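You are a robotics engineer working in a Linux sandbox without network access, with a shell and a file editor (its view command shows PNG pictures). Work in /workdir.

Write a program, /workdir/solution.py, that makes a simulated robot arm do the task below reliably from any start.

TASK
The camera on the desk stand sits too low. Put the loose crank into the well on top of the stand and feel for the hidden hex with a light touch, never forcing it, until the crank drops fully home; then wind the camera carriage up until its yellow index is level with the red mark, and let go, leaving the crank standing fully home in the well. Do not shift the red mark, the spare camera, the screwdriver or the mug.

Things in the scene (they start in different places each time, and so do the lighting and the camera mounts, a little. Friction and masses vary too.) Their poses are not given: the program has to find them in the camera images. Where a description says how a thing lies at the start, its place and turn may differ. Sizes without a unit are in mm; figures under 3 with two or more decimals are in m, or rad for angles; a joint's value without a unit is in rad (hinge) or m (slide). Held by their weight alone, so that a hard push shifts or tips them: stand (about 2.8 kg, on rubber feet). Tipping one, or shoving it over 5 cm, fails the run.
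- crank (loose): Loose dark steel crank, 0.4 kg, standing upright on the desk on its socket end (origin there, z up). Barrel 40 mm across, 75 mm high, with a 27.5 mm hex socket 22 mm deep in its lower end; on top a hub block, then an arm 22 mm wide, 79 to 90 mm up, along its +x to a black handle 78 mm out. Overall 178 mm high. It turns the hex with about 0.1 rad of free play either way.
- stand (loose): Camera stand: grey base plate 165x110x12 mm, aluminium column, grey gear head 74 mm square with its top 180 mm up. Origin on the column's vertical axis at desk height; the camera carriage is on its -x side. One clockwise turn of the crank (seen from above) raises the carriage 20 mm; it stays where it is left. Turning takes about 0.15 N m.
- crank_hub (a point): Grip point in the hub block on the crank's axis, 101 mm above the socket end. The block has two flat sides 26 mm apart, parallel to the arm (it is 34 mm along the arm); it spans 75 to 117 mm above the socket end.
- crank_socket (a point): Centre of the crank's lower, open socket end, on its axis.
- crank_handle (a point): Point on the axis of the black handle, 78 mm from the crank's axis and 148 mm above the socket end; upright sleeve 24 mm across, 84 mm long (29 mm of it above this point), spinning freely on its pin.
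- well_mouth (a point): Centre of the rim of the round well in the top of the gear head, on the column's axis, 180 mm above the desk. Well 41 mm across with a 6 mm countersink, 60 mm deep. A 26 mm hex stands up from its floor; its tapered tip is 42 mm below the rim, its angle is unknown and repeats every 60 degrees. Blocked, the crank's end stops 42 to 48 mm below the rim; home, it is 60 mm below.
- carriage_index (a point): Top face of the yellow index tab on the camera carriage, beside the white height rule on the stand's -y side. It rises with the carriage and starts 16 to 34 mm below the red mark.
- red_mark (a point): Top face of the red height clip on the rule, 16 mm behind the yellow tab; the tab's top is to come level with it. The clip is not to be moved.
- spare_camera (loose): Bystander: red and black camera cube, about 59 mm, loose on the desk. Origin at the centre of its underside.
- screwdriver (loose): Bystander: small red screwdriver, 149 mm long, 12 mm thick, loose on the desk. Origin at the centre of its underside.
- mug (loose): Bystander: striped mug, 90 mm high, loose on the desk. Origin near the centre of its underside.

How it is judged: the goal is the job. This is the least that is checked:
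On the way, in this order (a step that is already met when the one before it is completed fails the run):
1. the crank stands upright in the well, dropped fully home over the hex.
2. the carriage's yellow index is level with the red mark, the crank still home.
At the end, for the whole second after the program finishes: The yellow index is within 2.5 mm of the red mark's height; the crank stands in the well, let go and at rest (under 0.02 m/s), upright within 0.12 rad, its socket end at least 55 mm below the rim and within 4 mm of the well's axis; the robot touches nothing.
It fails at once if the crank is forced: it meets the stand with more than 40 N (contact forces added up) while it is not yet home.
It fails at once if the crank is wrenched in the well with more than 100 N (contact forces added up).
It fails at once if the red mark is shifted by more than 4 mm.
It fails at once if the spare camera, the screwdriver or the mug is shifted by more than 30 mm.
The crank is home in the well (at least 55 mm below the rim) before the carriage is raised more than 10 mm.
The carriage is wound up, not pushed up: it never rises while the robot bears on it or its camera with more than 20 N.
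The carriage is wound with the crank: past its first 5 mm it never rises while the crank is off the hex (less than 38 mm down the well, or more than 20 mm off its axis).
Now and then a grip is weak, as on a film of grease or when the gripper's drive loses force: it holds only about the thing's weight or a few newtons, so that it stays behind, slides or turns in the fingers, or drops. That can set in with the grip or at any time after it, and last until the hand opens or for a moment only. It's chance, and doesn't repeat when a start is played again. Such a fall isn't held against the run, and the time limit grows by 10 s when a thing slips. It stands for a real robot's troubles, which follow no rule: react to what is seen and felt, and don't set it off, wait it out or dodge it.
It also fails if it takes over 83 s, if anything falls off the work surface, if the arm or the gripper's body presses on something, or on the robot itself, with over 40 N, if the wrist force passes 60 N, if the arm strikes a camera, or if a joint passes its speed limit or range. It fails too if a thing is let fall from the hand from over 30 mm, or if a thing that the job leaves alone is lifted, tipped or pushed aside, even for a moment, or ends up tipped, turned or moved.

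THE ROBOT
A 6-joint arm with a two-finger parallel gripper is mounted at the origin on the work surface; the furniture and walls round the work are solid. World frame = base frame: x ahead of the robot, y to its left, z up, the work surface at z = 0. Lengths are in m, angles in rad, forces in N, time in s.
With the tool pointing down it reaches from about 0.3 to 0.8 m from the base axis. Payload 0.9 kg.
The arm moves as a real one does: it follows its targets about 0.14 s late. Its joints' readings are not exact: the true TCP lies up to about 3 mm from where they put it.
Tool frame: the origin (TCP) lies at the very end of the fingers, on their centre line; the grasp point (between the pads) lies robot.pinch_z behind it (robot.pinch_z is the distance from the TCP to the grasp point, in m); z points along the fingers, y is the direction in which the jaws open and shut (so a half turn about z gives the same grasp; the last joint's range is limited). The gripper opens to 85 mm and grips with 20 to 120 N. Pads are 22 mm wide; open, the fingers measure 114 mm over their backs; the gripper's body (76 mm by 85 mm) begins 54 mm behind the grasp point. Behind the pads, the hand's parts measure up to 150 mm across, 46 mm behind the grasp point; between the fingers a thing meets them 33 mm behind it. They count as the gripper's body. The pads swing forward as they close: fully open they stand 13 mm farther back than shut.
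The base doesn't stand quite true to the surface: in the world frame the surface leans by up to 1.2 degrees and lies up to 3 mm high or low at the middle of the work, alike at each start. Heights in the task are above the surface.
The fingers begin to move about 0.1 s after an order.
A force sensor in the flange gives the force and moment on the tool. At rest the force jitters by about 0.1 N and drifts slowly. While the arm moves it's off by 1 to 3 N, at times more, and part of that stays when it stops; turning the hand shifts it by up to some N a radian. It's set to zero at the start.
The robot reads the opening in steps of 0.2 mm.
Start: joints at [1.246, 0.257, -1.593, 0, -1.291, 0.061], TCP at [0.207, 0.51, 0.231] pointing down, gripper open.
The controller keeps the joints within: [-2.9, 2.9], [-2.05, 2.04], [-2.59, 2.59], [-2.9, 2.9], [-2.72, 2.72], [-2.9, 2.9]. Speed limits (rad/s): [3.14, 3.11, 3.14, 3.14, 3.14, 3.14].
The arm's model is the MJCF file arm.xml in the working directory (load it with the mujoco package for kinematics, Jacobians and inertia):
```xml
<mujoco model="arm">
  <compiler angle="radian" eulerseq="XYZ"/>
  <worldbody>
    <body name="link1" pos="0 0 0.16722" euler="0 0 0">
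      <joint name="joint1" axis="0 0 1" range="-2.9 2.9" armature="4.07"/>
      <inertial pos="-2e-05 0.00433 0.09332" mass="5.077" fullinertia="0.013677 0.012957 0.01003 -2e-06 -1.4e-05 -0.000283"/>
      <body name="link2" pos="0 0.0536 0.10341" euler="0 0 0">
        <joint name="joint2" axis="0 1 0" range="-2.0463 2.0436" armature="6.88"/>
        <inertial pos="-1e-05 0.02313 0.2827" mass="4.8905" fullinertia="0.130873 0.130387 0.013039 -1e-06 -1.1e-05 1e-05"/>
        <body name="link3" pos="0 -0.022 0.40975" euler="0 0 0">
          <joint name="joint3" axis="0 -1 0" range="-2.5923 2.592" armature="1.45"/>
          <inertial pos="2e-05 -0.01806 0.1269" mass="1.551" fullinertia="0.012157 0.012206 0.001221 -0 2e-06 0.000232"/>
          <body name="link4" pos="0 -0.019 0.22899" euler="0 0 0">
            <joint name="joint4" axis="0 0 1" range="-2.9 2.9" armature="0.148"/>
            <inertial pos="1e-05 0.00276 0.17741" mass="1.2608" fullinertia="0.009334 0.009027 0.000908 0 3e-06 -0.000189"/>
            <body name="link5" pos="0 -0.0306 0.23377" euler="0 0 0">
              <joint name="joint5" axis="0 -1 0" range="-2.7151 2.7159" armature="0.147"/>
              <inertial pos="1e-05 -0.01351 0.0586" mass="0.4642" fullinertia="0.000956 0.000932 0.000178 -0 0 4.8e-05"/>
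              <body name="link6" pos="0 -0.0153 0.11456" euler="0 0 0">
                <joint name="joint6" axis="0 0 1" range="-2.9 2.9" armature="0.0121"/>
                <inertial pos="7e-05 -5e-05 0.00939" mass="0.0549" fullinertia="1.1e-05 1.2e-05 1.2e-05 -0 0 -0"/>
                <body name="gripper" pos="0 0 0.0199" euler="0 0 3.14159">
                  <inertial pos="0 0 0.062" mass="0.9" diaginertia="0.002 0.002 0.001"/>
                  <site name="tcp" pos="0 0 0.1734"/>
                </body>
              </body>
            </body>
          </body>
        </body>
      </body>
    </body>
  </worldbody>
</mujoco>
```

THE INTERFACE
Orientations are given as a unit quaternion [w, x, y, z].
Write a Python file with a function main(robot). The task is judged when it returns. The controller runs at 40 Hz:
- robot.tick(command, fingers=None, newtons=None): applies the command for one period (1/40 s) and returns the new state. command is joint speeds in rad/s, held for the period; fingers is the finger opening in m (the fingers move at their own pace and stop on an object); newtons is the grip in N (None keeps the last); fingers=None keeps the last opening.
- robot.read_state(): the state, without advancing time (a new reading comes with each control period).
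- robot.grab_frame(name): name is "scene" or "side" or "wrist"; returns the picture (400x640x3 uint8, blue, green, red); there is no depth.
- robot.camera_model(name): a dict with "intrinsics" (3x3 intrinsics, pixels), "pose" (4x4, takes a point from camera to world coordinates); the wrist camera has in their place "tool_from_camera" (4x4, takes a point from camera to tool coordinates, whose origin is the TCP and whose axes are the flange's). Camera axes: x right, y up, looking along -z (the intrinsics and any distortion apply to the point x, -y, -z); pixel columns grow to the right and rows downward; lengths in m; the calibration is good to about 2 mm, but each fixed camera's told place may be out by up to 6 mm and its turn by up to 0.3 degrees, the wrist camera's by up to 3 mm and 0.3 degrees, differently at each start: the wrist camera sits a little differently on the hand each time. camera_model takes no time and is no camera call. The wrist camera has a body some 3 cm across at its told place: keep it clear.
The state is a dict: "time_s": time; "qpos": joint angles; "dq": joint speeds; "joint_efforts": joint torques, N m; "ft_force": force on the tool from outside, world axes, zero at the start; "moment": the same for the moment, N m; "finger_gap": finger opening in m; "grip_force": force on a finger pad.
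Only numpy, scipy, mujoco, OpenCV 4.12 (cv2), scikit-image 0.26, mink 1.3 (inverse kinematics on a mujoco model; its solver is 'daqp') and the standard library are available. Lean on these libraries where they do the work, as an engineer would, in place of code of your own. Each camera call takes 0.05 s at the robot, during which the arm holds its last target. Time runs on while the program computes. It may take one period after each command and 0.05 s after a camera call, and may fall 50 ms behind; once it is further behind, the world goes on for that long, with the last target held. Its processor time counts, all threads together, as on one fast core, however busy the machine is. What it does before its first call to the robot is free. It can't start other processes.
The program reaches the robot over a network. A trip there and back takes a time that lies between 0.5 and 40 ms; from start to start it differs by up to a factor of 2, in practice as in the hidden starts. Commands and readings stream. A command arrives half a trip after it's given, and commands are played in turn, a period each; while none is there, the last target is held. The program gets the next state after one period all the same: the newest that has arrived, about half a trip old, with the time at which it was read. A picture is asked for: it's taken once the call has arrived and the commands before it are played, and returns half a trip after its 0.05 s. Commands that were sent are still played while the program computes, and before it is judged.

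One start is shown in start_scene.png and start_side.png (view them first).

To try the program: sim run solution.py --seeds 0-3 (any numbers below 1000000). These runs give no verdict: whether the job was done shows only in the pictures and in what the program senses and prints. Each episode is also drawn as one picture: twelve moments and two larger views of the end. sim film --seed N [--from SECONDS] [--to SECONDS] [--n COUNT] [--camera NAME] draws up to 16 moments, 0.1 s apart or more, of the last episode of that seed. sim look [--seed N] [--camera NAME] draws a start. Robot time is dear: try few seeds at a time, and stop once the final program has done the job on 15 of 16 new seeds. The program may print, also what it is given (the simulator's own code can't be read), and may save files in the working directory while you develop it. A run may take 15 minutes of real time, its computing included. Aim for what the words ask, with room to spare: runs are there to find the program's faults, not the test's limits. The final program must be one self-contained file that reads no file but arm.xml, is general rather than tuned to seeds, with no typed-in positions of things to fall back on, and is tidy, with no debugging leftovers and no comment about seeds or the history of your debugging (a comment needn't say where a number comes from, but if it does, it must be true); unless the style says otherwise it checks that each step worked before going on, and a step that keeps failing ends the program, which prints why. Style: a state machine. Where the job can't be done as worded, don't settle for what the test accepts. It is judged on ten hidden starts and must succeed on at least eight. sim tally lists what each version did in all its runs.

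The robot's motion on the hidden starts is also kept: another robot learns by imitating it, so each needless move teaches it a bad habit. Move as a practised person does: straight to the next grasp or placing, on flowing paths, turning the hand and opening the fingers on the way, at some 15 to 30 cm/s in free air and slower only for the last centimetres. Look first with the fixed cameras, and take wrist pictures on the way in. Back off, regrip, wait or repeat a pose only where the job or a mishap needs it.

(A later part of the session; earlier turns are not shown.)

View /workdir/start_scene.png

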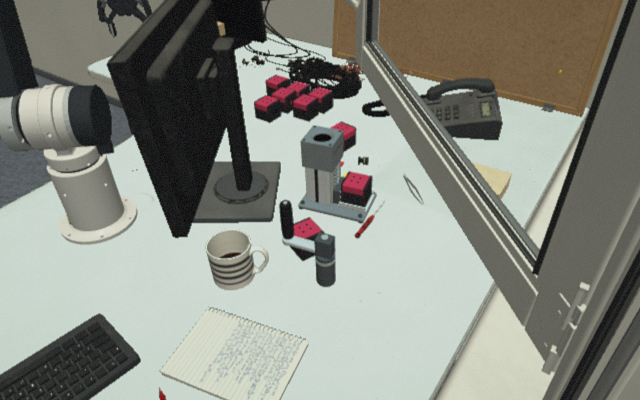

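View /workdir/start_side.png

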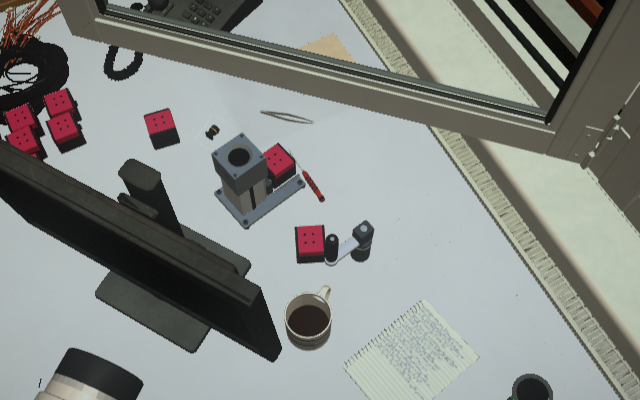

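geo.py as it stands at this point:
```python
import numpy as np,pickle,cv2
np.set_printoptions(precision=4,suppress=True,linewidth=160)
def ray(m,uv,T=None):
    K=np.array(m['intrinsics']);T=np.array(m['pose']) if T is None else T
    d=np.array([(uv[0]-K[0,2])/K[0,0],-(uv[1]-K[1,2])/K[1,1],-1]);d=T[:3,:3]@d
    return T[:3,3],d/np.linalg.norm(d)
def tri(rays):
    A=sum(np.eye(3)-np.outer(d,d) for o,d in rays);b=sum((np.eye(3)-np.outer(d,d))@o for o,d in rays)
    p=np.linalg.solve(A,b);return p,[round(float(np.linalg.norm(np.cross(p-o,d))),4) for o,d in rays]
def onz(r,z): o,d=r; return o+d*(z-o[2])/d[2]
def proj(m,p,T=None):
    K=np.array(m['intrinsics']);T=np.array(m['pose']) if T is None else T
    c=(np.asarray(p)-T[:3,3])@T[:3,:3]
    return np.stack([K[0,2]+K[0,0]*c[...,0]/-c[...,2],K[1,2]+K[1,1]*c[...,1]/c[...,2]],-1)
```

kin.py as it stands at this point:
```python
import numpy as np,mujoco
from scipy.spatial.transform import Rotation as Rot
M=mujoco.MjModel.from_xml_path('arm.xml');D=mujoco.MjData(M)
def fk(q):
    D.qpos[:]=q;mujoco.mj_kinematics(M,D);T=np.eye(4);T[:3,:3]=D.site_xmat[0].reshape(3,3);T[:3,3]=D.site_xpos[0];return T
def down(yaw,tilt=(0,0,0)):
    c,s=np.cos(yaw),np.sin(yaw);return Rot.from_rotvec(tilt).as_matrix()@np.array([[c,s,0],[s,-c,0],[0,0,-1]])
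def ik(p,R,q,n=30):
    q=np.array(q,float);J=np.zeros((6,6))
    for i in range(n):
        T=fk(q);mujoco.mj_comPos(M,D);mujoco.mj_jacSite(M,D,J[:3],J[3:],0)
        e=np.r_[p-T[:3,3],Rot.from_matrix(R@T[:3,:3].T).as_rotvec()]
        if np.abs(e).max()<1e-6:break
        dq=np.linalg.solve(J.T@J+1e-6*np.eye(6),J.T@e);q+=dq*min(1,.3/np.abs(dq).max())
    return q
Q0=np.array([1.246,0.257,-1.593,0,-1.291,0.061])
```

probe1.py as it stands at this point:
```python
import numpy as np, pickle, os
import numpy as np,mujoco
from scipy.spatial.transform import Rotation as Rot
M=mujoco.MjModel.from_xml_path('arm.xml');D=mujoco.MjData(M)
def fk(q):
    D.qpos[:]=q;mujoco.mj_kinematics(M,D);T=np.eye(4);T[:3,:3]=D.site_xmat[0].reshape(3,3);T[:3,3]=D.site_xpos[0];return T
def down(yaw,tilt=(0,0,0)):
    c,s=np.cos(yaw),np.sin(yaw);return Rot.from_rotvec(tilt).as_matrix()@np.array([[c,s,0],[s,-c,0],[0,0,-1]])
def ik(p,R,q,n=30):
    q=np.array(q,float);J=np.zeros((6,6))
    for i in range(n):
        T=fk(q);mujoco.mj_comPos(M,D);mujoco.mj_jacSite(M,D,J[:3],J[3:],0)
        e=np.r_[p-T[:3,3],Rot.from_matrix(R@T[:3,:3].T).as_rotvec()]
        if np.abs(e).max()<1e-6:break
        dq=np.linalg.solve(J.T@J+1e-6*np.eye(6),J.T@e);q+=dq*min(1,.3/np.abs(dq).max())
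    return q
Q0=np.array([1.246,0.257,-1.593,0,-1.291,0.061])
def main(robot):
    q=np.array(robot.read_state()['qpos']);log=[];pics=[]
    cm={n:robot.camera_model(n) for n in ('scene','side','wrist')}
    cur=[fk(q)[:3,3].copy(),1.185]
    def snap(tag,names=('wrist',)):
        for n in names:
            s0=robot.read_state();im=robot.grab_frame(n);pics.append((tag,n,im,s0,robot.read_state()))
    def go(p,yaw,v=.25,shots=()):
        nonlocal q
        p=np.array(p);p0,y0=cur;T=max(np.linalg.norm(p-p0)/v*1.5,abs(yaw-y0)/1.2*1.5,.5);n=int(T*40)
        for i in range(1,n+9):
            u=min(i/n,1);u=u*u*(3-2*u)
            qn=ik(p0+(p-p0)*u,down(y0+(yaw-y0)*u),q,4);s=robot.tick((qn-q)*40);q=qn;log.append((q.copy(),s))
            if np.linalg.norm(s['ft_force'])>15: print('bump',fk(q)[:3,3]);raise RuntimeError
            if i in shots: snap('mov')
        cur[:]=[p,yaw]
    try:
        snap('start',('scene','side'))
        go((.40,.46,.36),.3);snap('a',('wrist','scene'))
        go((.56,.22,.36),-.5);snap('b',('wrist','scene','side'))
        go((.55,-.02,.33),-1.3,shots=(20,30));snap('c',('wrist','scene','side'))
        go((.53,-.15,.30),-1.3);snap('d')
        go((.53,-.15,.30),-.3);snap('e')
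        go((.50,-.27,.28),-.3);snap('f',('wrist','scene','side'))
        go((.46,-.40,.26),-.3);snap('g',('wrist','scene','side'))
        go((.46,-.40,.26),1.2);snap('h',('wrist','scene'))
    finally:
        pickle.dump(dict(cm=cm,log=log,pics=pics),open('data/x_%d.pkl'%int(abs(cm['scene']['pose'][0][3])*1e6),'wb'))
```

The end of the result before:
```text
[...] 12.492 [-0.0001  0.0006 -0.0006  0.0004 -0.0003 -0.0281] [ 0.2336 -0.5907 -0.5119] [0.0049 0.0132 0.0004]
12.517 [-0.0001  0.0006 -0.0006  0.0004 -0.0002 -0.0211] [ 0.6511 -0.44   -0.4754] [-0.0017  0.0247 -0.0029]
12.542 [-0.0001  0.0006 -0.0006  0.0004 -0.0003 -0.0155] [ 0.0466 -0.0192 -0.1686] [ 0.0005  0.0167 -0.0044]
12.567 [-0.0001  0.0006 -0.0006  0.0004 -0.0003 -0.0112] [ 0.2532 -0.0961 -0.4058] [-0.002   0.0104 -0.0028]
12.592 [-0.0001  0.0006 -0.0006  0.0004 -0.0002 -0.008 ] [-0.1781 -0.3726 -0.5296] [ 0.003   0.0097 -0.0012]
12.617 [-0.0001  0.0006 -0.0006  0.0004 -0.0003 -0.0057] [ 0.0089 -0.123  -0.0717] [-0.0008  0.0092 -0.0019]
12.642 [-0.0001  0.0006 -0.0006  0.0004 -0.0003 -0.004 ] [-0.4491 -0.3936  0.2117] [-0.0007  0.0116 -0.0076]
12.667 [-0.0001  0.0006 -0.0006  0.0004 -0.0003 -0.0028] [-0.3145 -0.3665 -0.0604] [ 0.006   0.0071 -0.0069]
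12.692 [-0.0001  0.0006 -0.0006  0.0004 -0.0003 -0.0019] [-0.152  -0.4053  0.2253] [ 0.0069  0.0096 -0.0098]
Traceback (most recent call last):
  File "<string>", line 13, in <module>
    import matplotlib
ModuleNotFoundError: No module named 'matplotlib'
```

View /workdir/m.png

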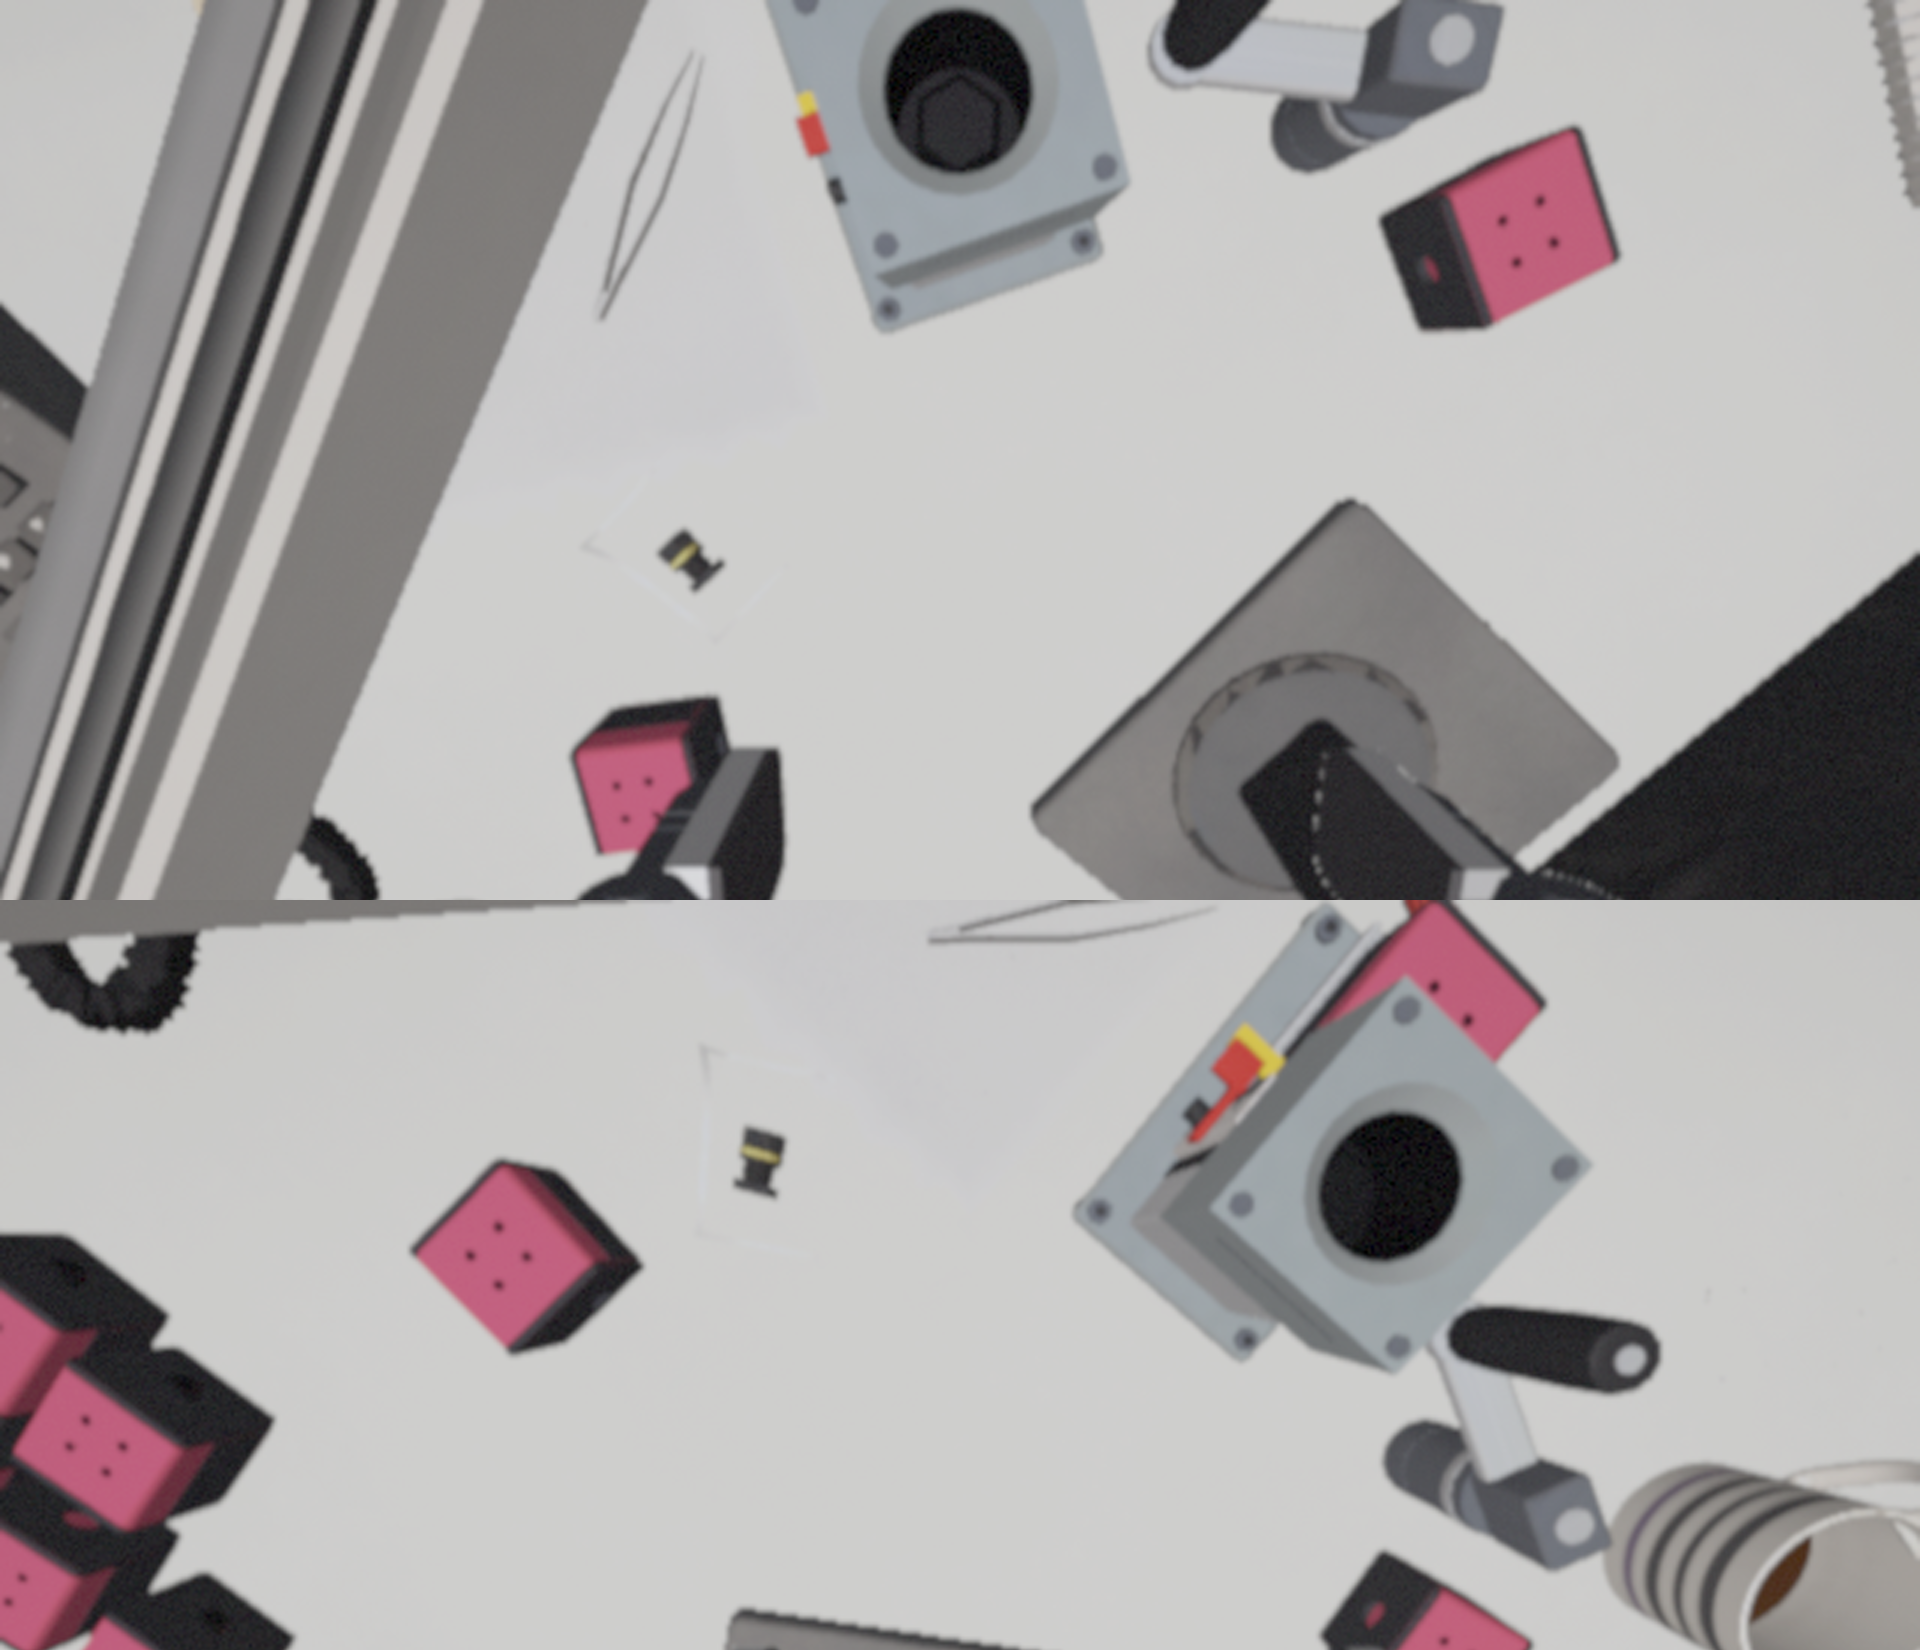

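```bash
cd /workdir; python -c "
from geo import *
from kin import *
from scipy.optimize import least_squares
d=pickle.load(open('data/x2.pkl','rb'));m=d['cm']['wrist']
W={t:(im,fk(s1['qpos'])@np.array(m['tool_from_camera'])) for t,n,im,s0,s1 in d['pics'] if n=='wrist'}
R=[ray(m,uv,W[t][1]) for t,uv in [('c',(205,20)),('c',(138,180)),('d',(207,20)),('d',(141,180)),('h',(556,20)),('h',(544,180)),('e',(0,14)),('e',(205,0))]]
def res(x,R):
  p=np.array([x[0],-.25,x[1]]);u=np.array([np.sin(x[2]),np.cos(x[2]),x[3]])
  return [np.dot(o-p,np.cross(u,dd))/np.linalg.norm(np.cross(u,dd)) for o,dd in R]
r=least_squares(res,[.67,.16,.26,0],args=(R,));print(r.x,r.fun)
x0=r.x
for nm,a in [('top of face',(157,97,153,94)),('b',(145,85,141,82)),('c',(133,76,125,69)),('blk',(122,67,113,59)),('d',(107,54,96,44)),('e',(100,47,88,38)),('outer',(77,26,62,14))]:
  R=[ray(m,uv,W[t][1]) for t,uv in [('c',(a[0],20)),('c',(a[1],180)),('d',(a[2],20)),('d',(a[3],180))]]
  r=least_squares(lambda x:res([x[0],x[1],x0[2],x0[3]],R),[.67,.2]);print(nm,r.x,r.fun)
print('well',tri([ray(m,uv,W[t][1]) for t,uv in [('d',(319,28)),('e',(465,94)),('f',(316,103)),('g',(125,102))]]))
"
for s in $(seq 4 19); do sim look --seed $s --camera side >/dev/null; done; python -c "
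import cv2,numpy as np
I=[cv2.imread(f'/workdir/pics/look_{i}.png')[40:340,120:520] for i in range(10,26)]
cv2.imwrite('/workdir/m.png',np.vstack([np.hstack(I[k:k+4]) for k in range(0,16,4)]))"
```

View /workdir/m.png

```text
[0.6743 0.1666 0.246  0.0079] [-0.0008 -0.0006  0.0002  0.0012  0.0003 -0.0003  0.0005 -0.0005]
top of face [0.7042 0.1829] [-0.0008  0.0003 -0.0004  0.0008]
b [0.7819 0.0722] [ 0.     -0.     -0.0001  0.0001]
c [0.6983 0.2214] [-0.0006  0.0004 -0.0003  0.0004]
blk [0.7051 0.2218] [-0.0008  0.0005 -0.0004  0.0006]
d [0.712  0.2262] [-0.0008  0.0006 -0.0003  0.0006]
e [0.7288 0.2098] [-0.0006  0.0003 -0.0006  0.0009]
outer [0.7442 0.2113] [-0.0002  0.0002 -0.0004  0.0004]
well (array([ 0.5792, -0.2786,  0.1797]), [0.0011, 0.0014, 0.0007, 0.0003])
```

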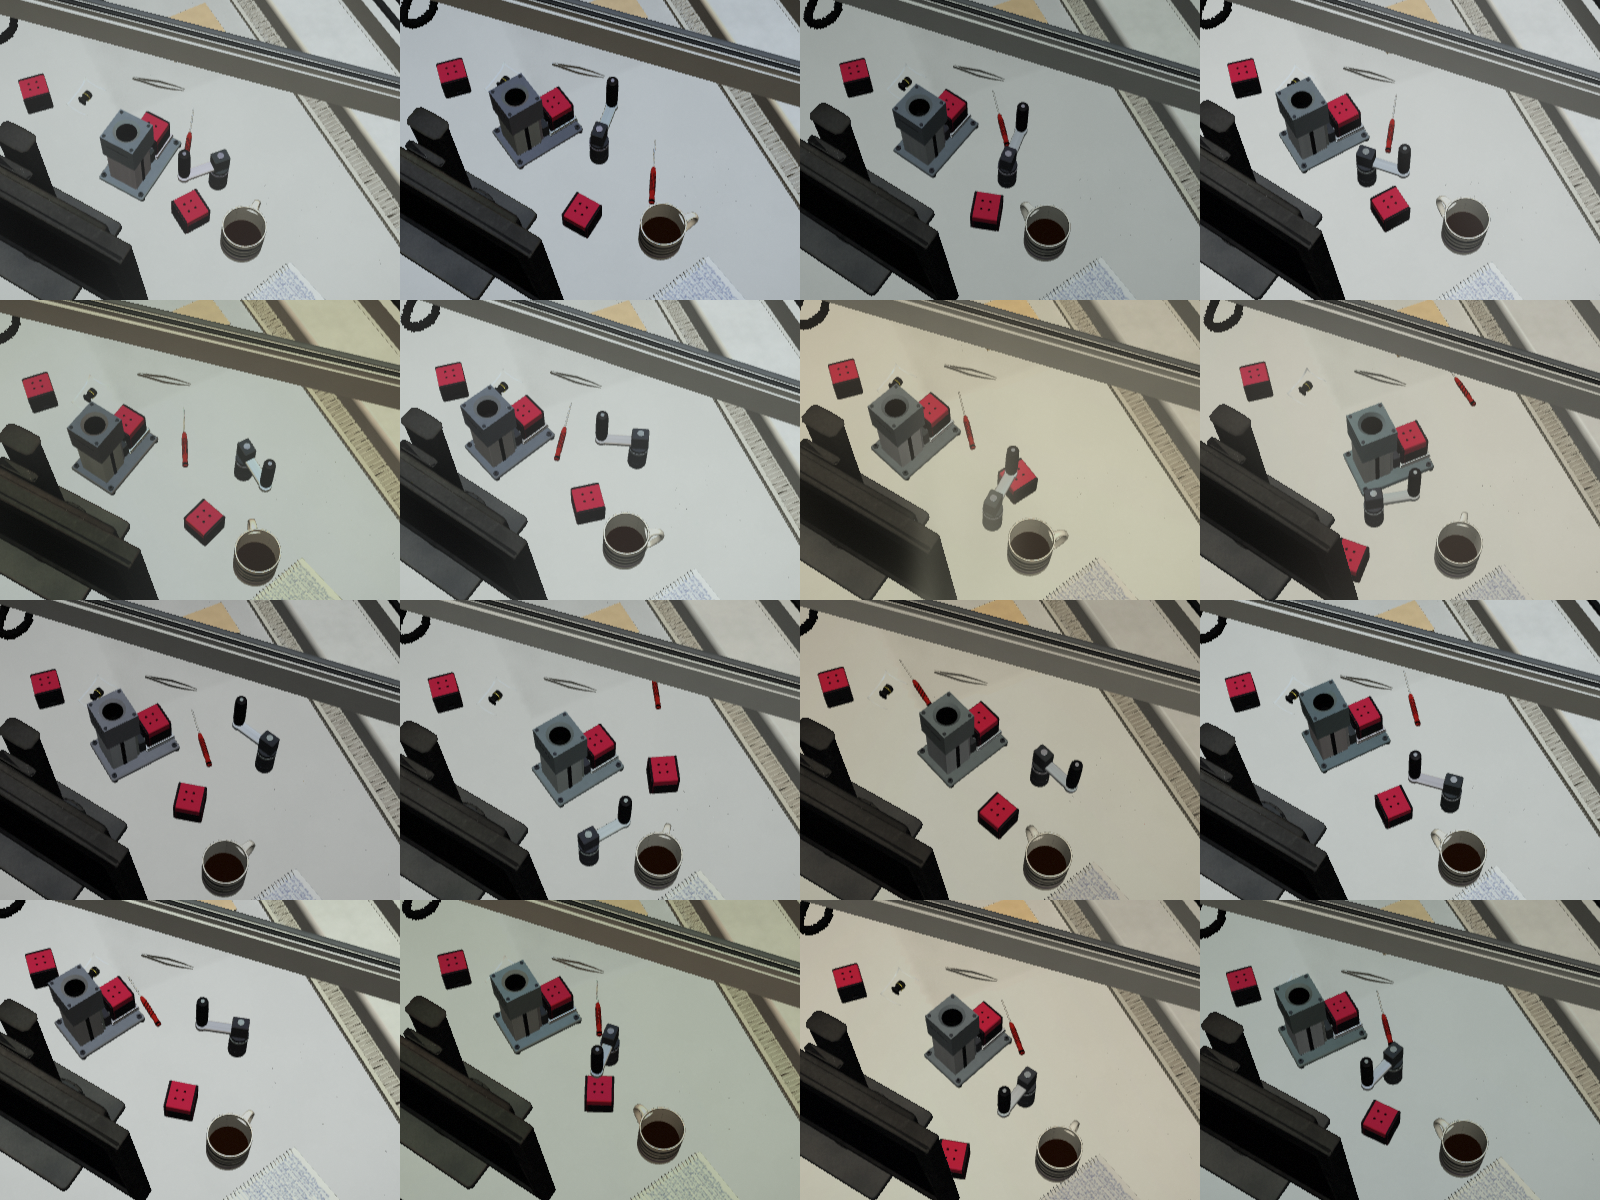

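```bash
cd /workdir; python - <<'E'
s=open('probe1.py').read()
a=s.index("        go((.40,.46");b=s.index("    finally")
s=s[:a]+'''        go((.44,.42,.26),.3)
        go((.60,.10,.22),-.6);snap('a')
        go((.61,.0,.22),-.6);snap('b')
        go((.62,.0,.13),-.7);snap('c')
        go((.56,.02,.13),-.4);snap('d')
        go((.58,-.02,.24),-.6);snap('e')
        go((.53,-.12,.24),-.6);snap('f')
        go((.55,-.12,.24),1.0);snap('g')
        go((.50,-.25,.24),1.5);snap('h')
        go((.46,-.40,.24),-.3);snap('i')
        go((.46,-.40,.22),-1.8);snap('j')
'''+s[b:]
open('probe2.py','w').write(s)
E
sim run probe2.py --seeds 0; mv data/x_108604.pkl data/x0.pkl;  python -c "
from geo import *
d=pickle.load(open('data/x0.pkl','rb'))
for key,out in ((['wrist'],'m.png'),):
  I=[]
  for t,n,im,s0,s1 in d['pics']:
    if n in key:
      im=im.copy();cv2.putText(im,t,(5,20),0,.8,(0,255,0),2);I.append(im)
  while len(I)%3:I.append(I[0]*0)
  cv2.imwrite(out,np.vstack([np.hstack(I[i:i+3]) for i in range(0,len(I),3)]))
"
```

View /workdir/m.png

```text
seed 0: stopped at 3.70 s: the program stopped with an error, or used up its computing time (3.7 s)
  peaks (forces smoothed over 0.04 s; joint_speed as a share of its limit): {'wrist_N': 0.65, 'joint_speed': 0.14}
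  printed:
    Traceback (most recent call last):
      File "/workdir/probe2.py", line 37, in main
        go((.60,.10,.22),-.6);snap('a')
        ~~^^^^^^^^^^^^^^^^^^^
      File "/workdir/probe2.py", line 31, in go
        if np.linalg.norm(s['ft_force'])>15: print('bump',fk(q)[:3,3]);raise RuntimeError
                                                                       ^^^^^^^^^^^^^^^^^^
    RuntimeError
    bump [0.59401311 0.11197379 0.22149672]
seed 0 drawn, picture: /workdir/pics/film_6_0.png
1 run
Traceback (most recent call last):
  File "<string>", line 10, in <module>
    cv2.imwrite(out,np.vstack([np.hstack(I[i:i+3]) for i in range(0,len(I),3)]))
                    ~~~~~~~~~^^^^^^^^^^^^^^^^^^^^^^^^^^^^^^^^^^^^^^^^^^^^^^^^^^
ValueError: need at least one array to concatenate
```

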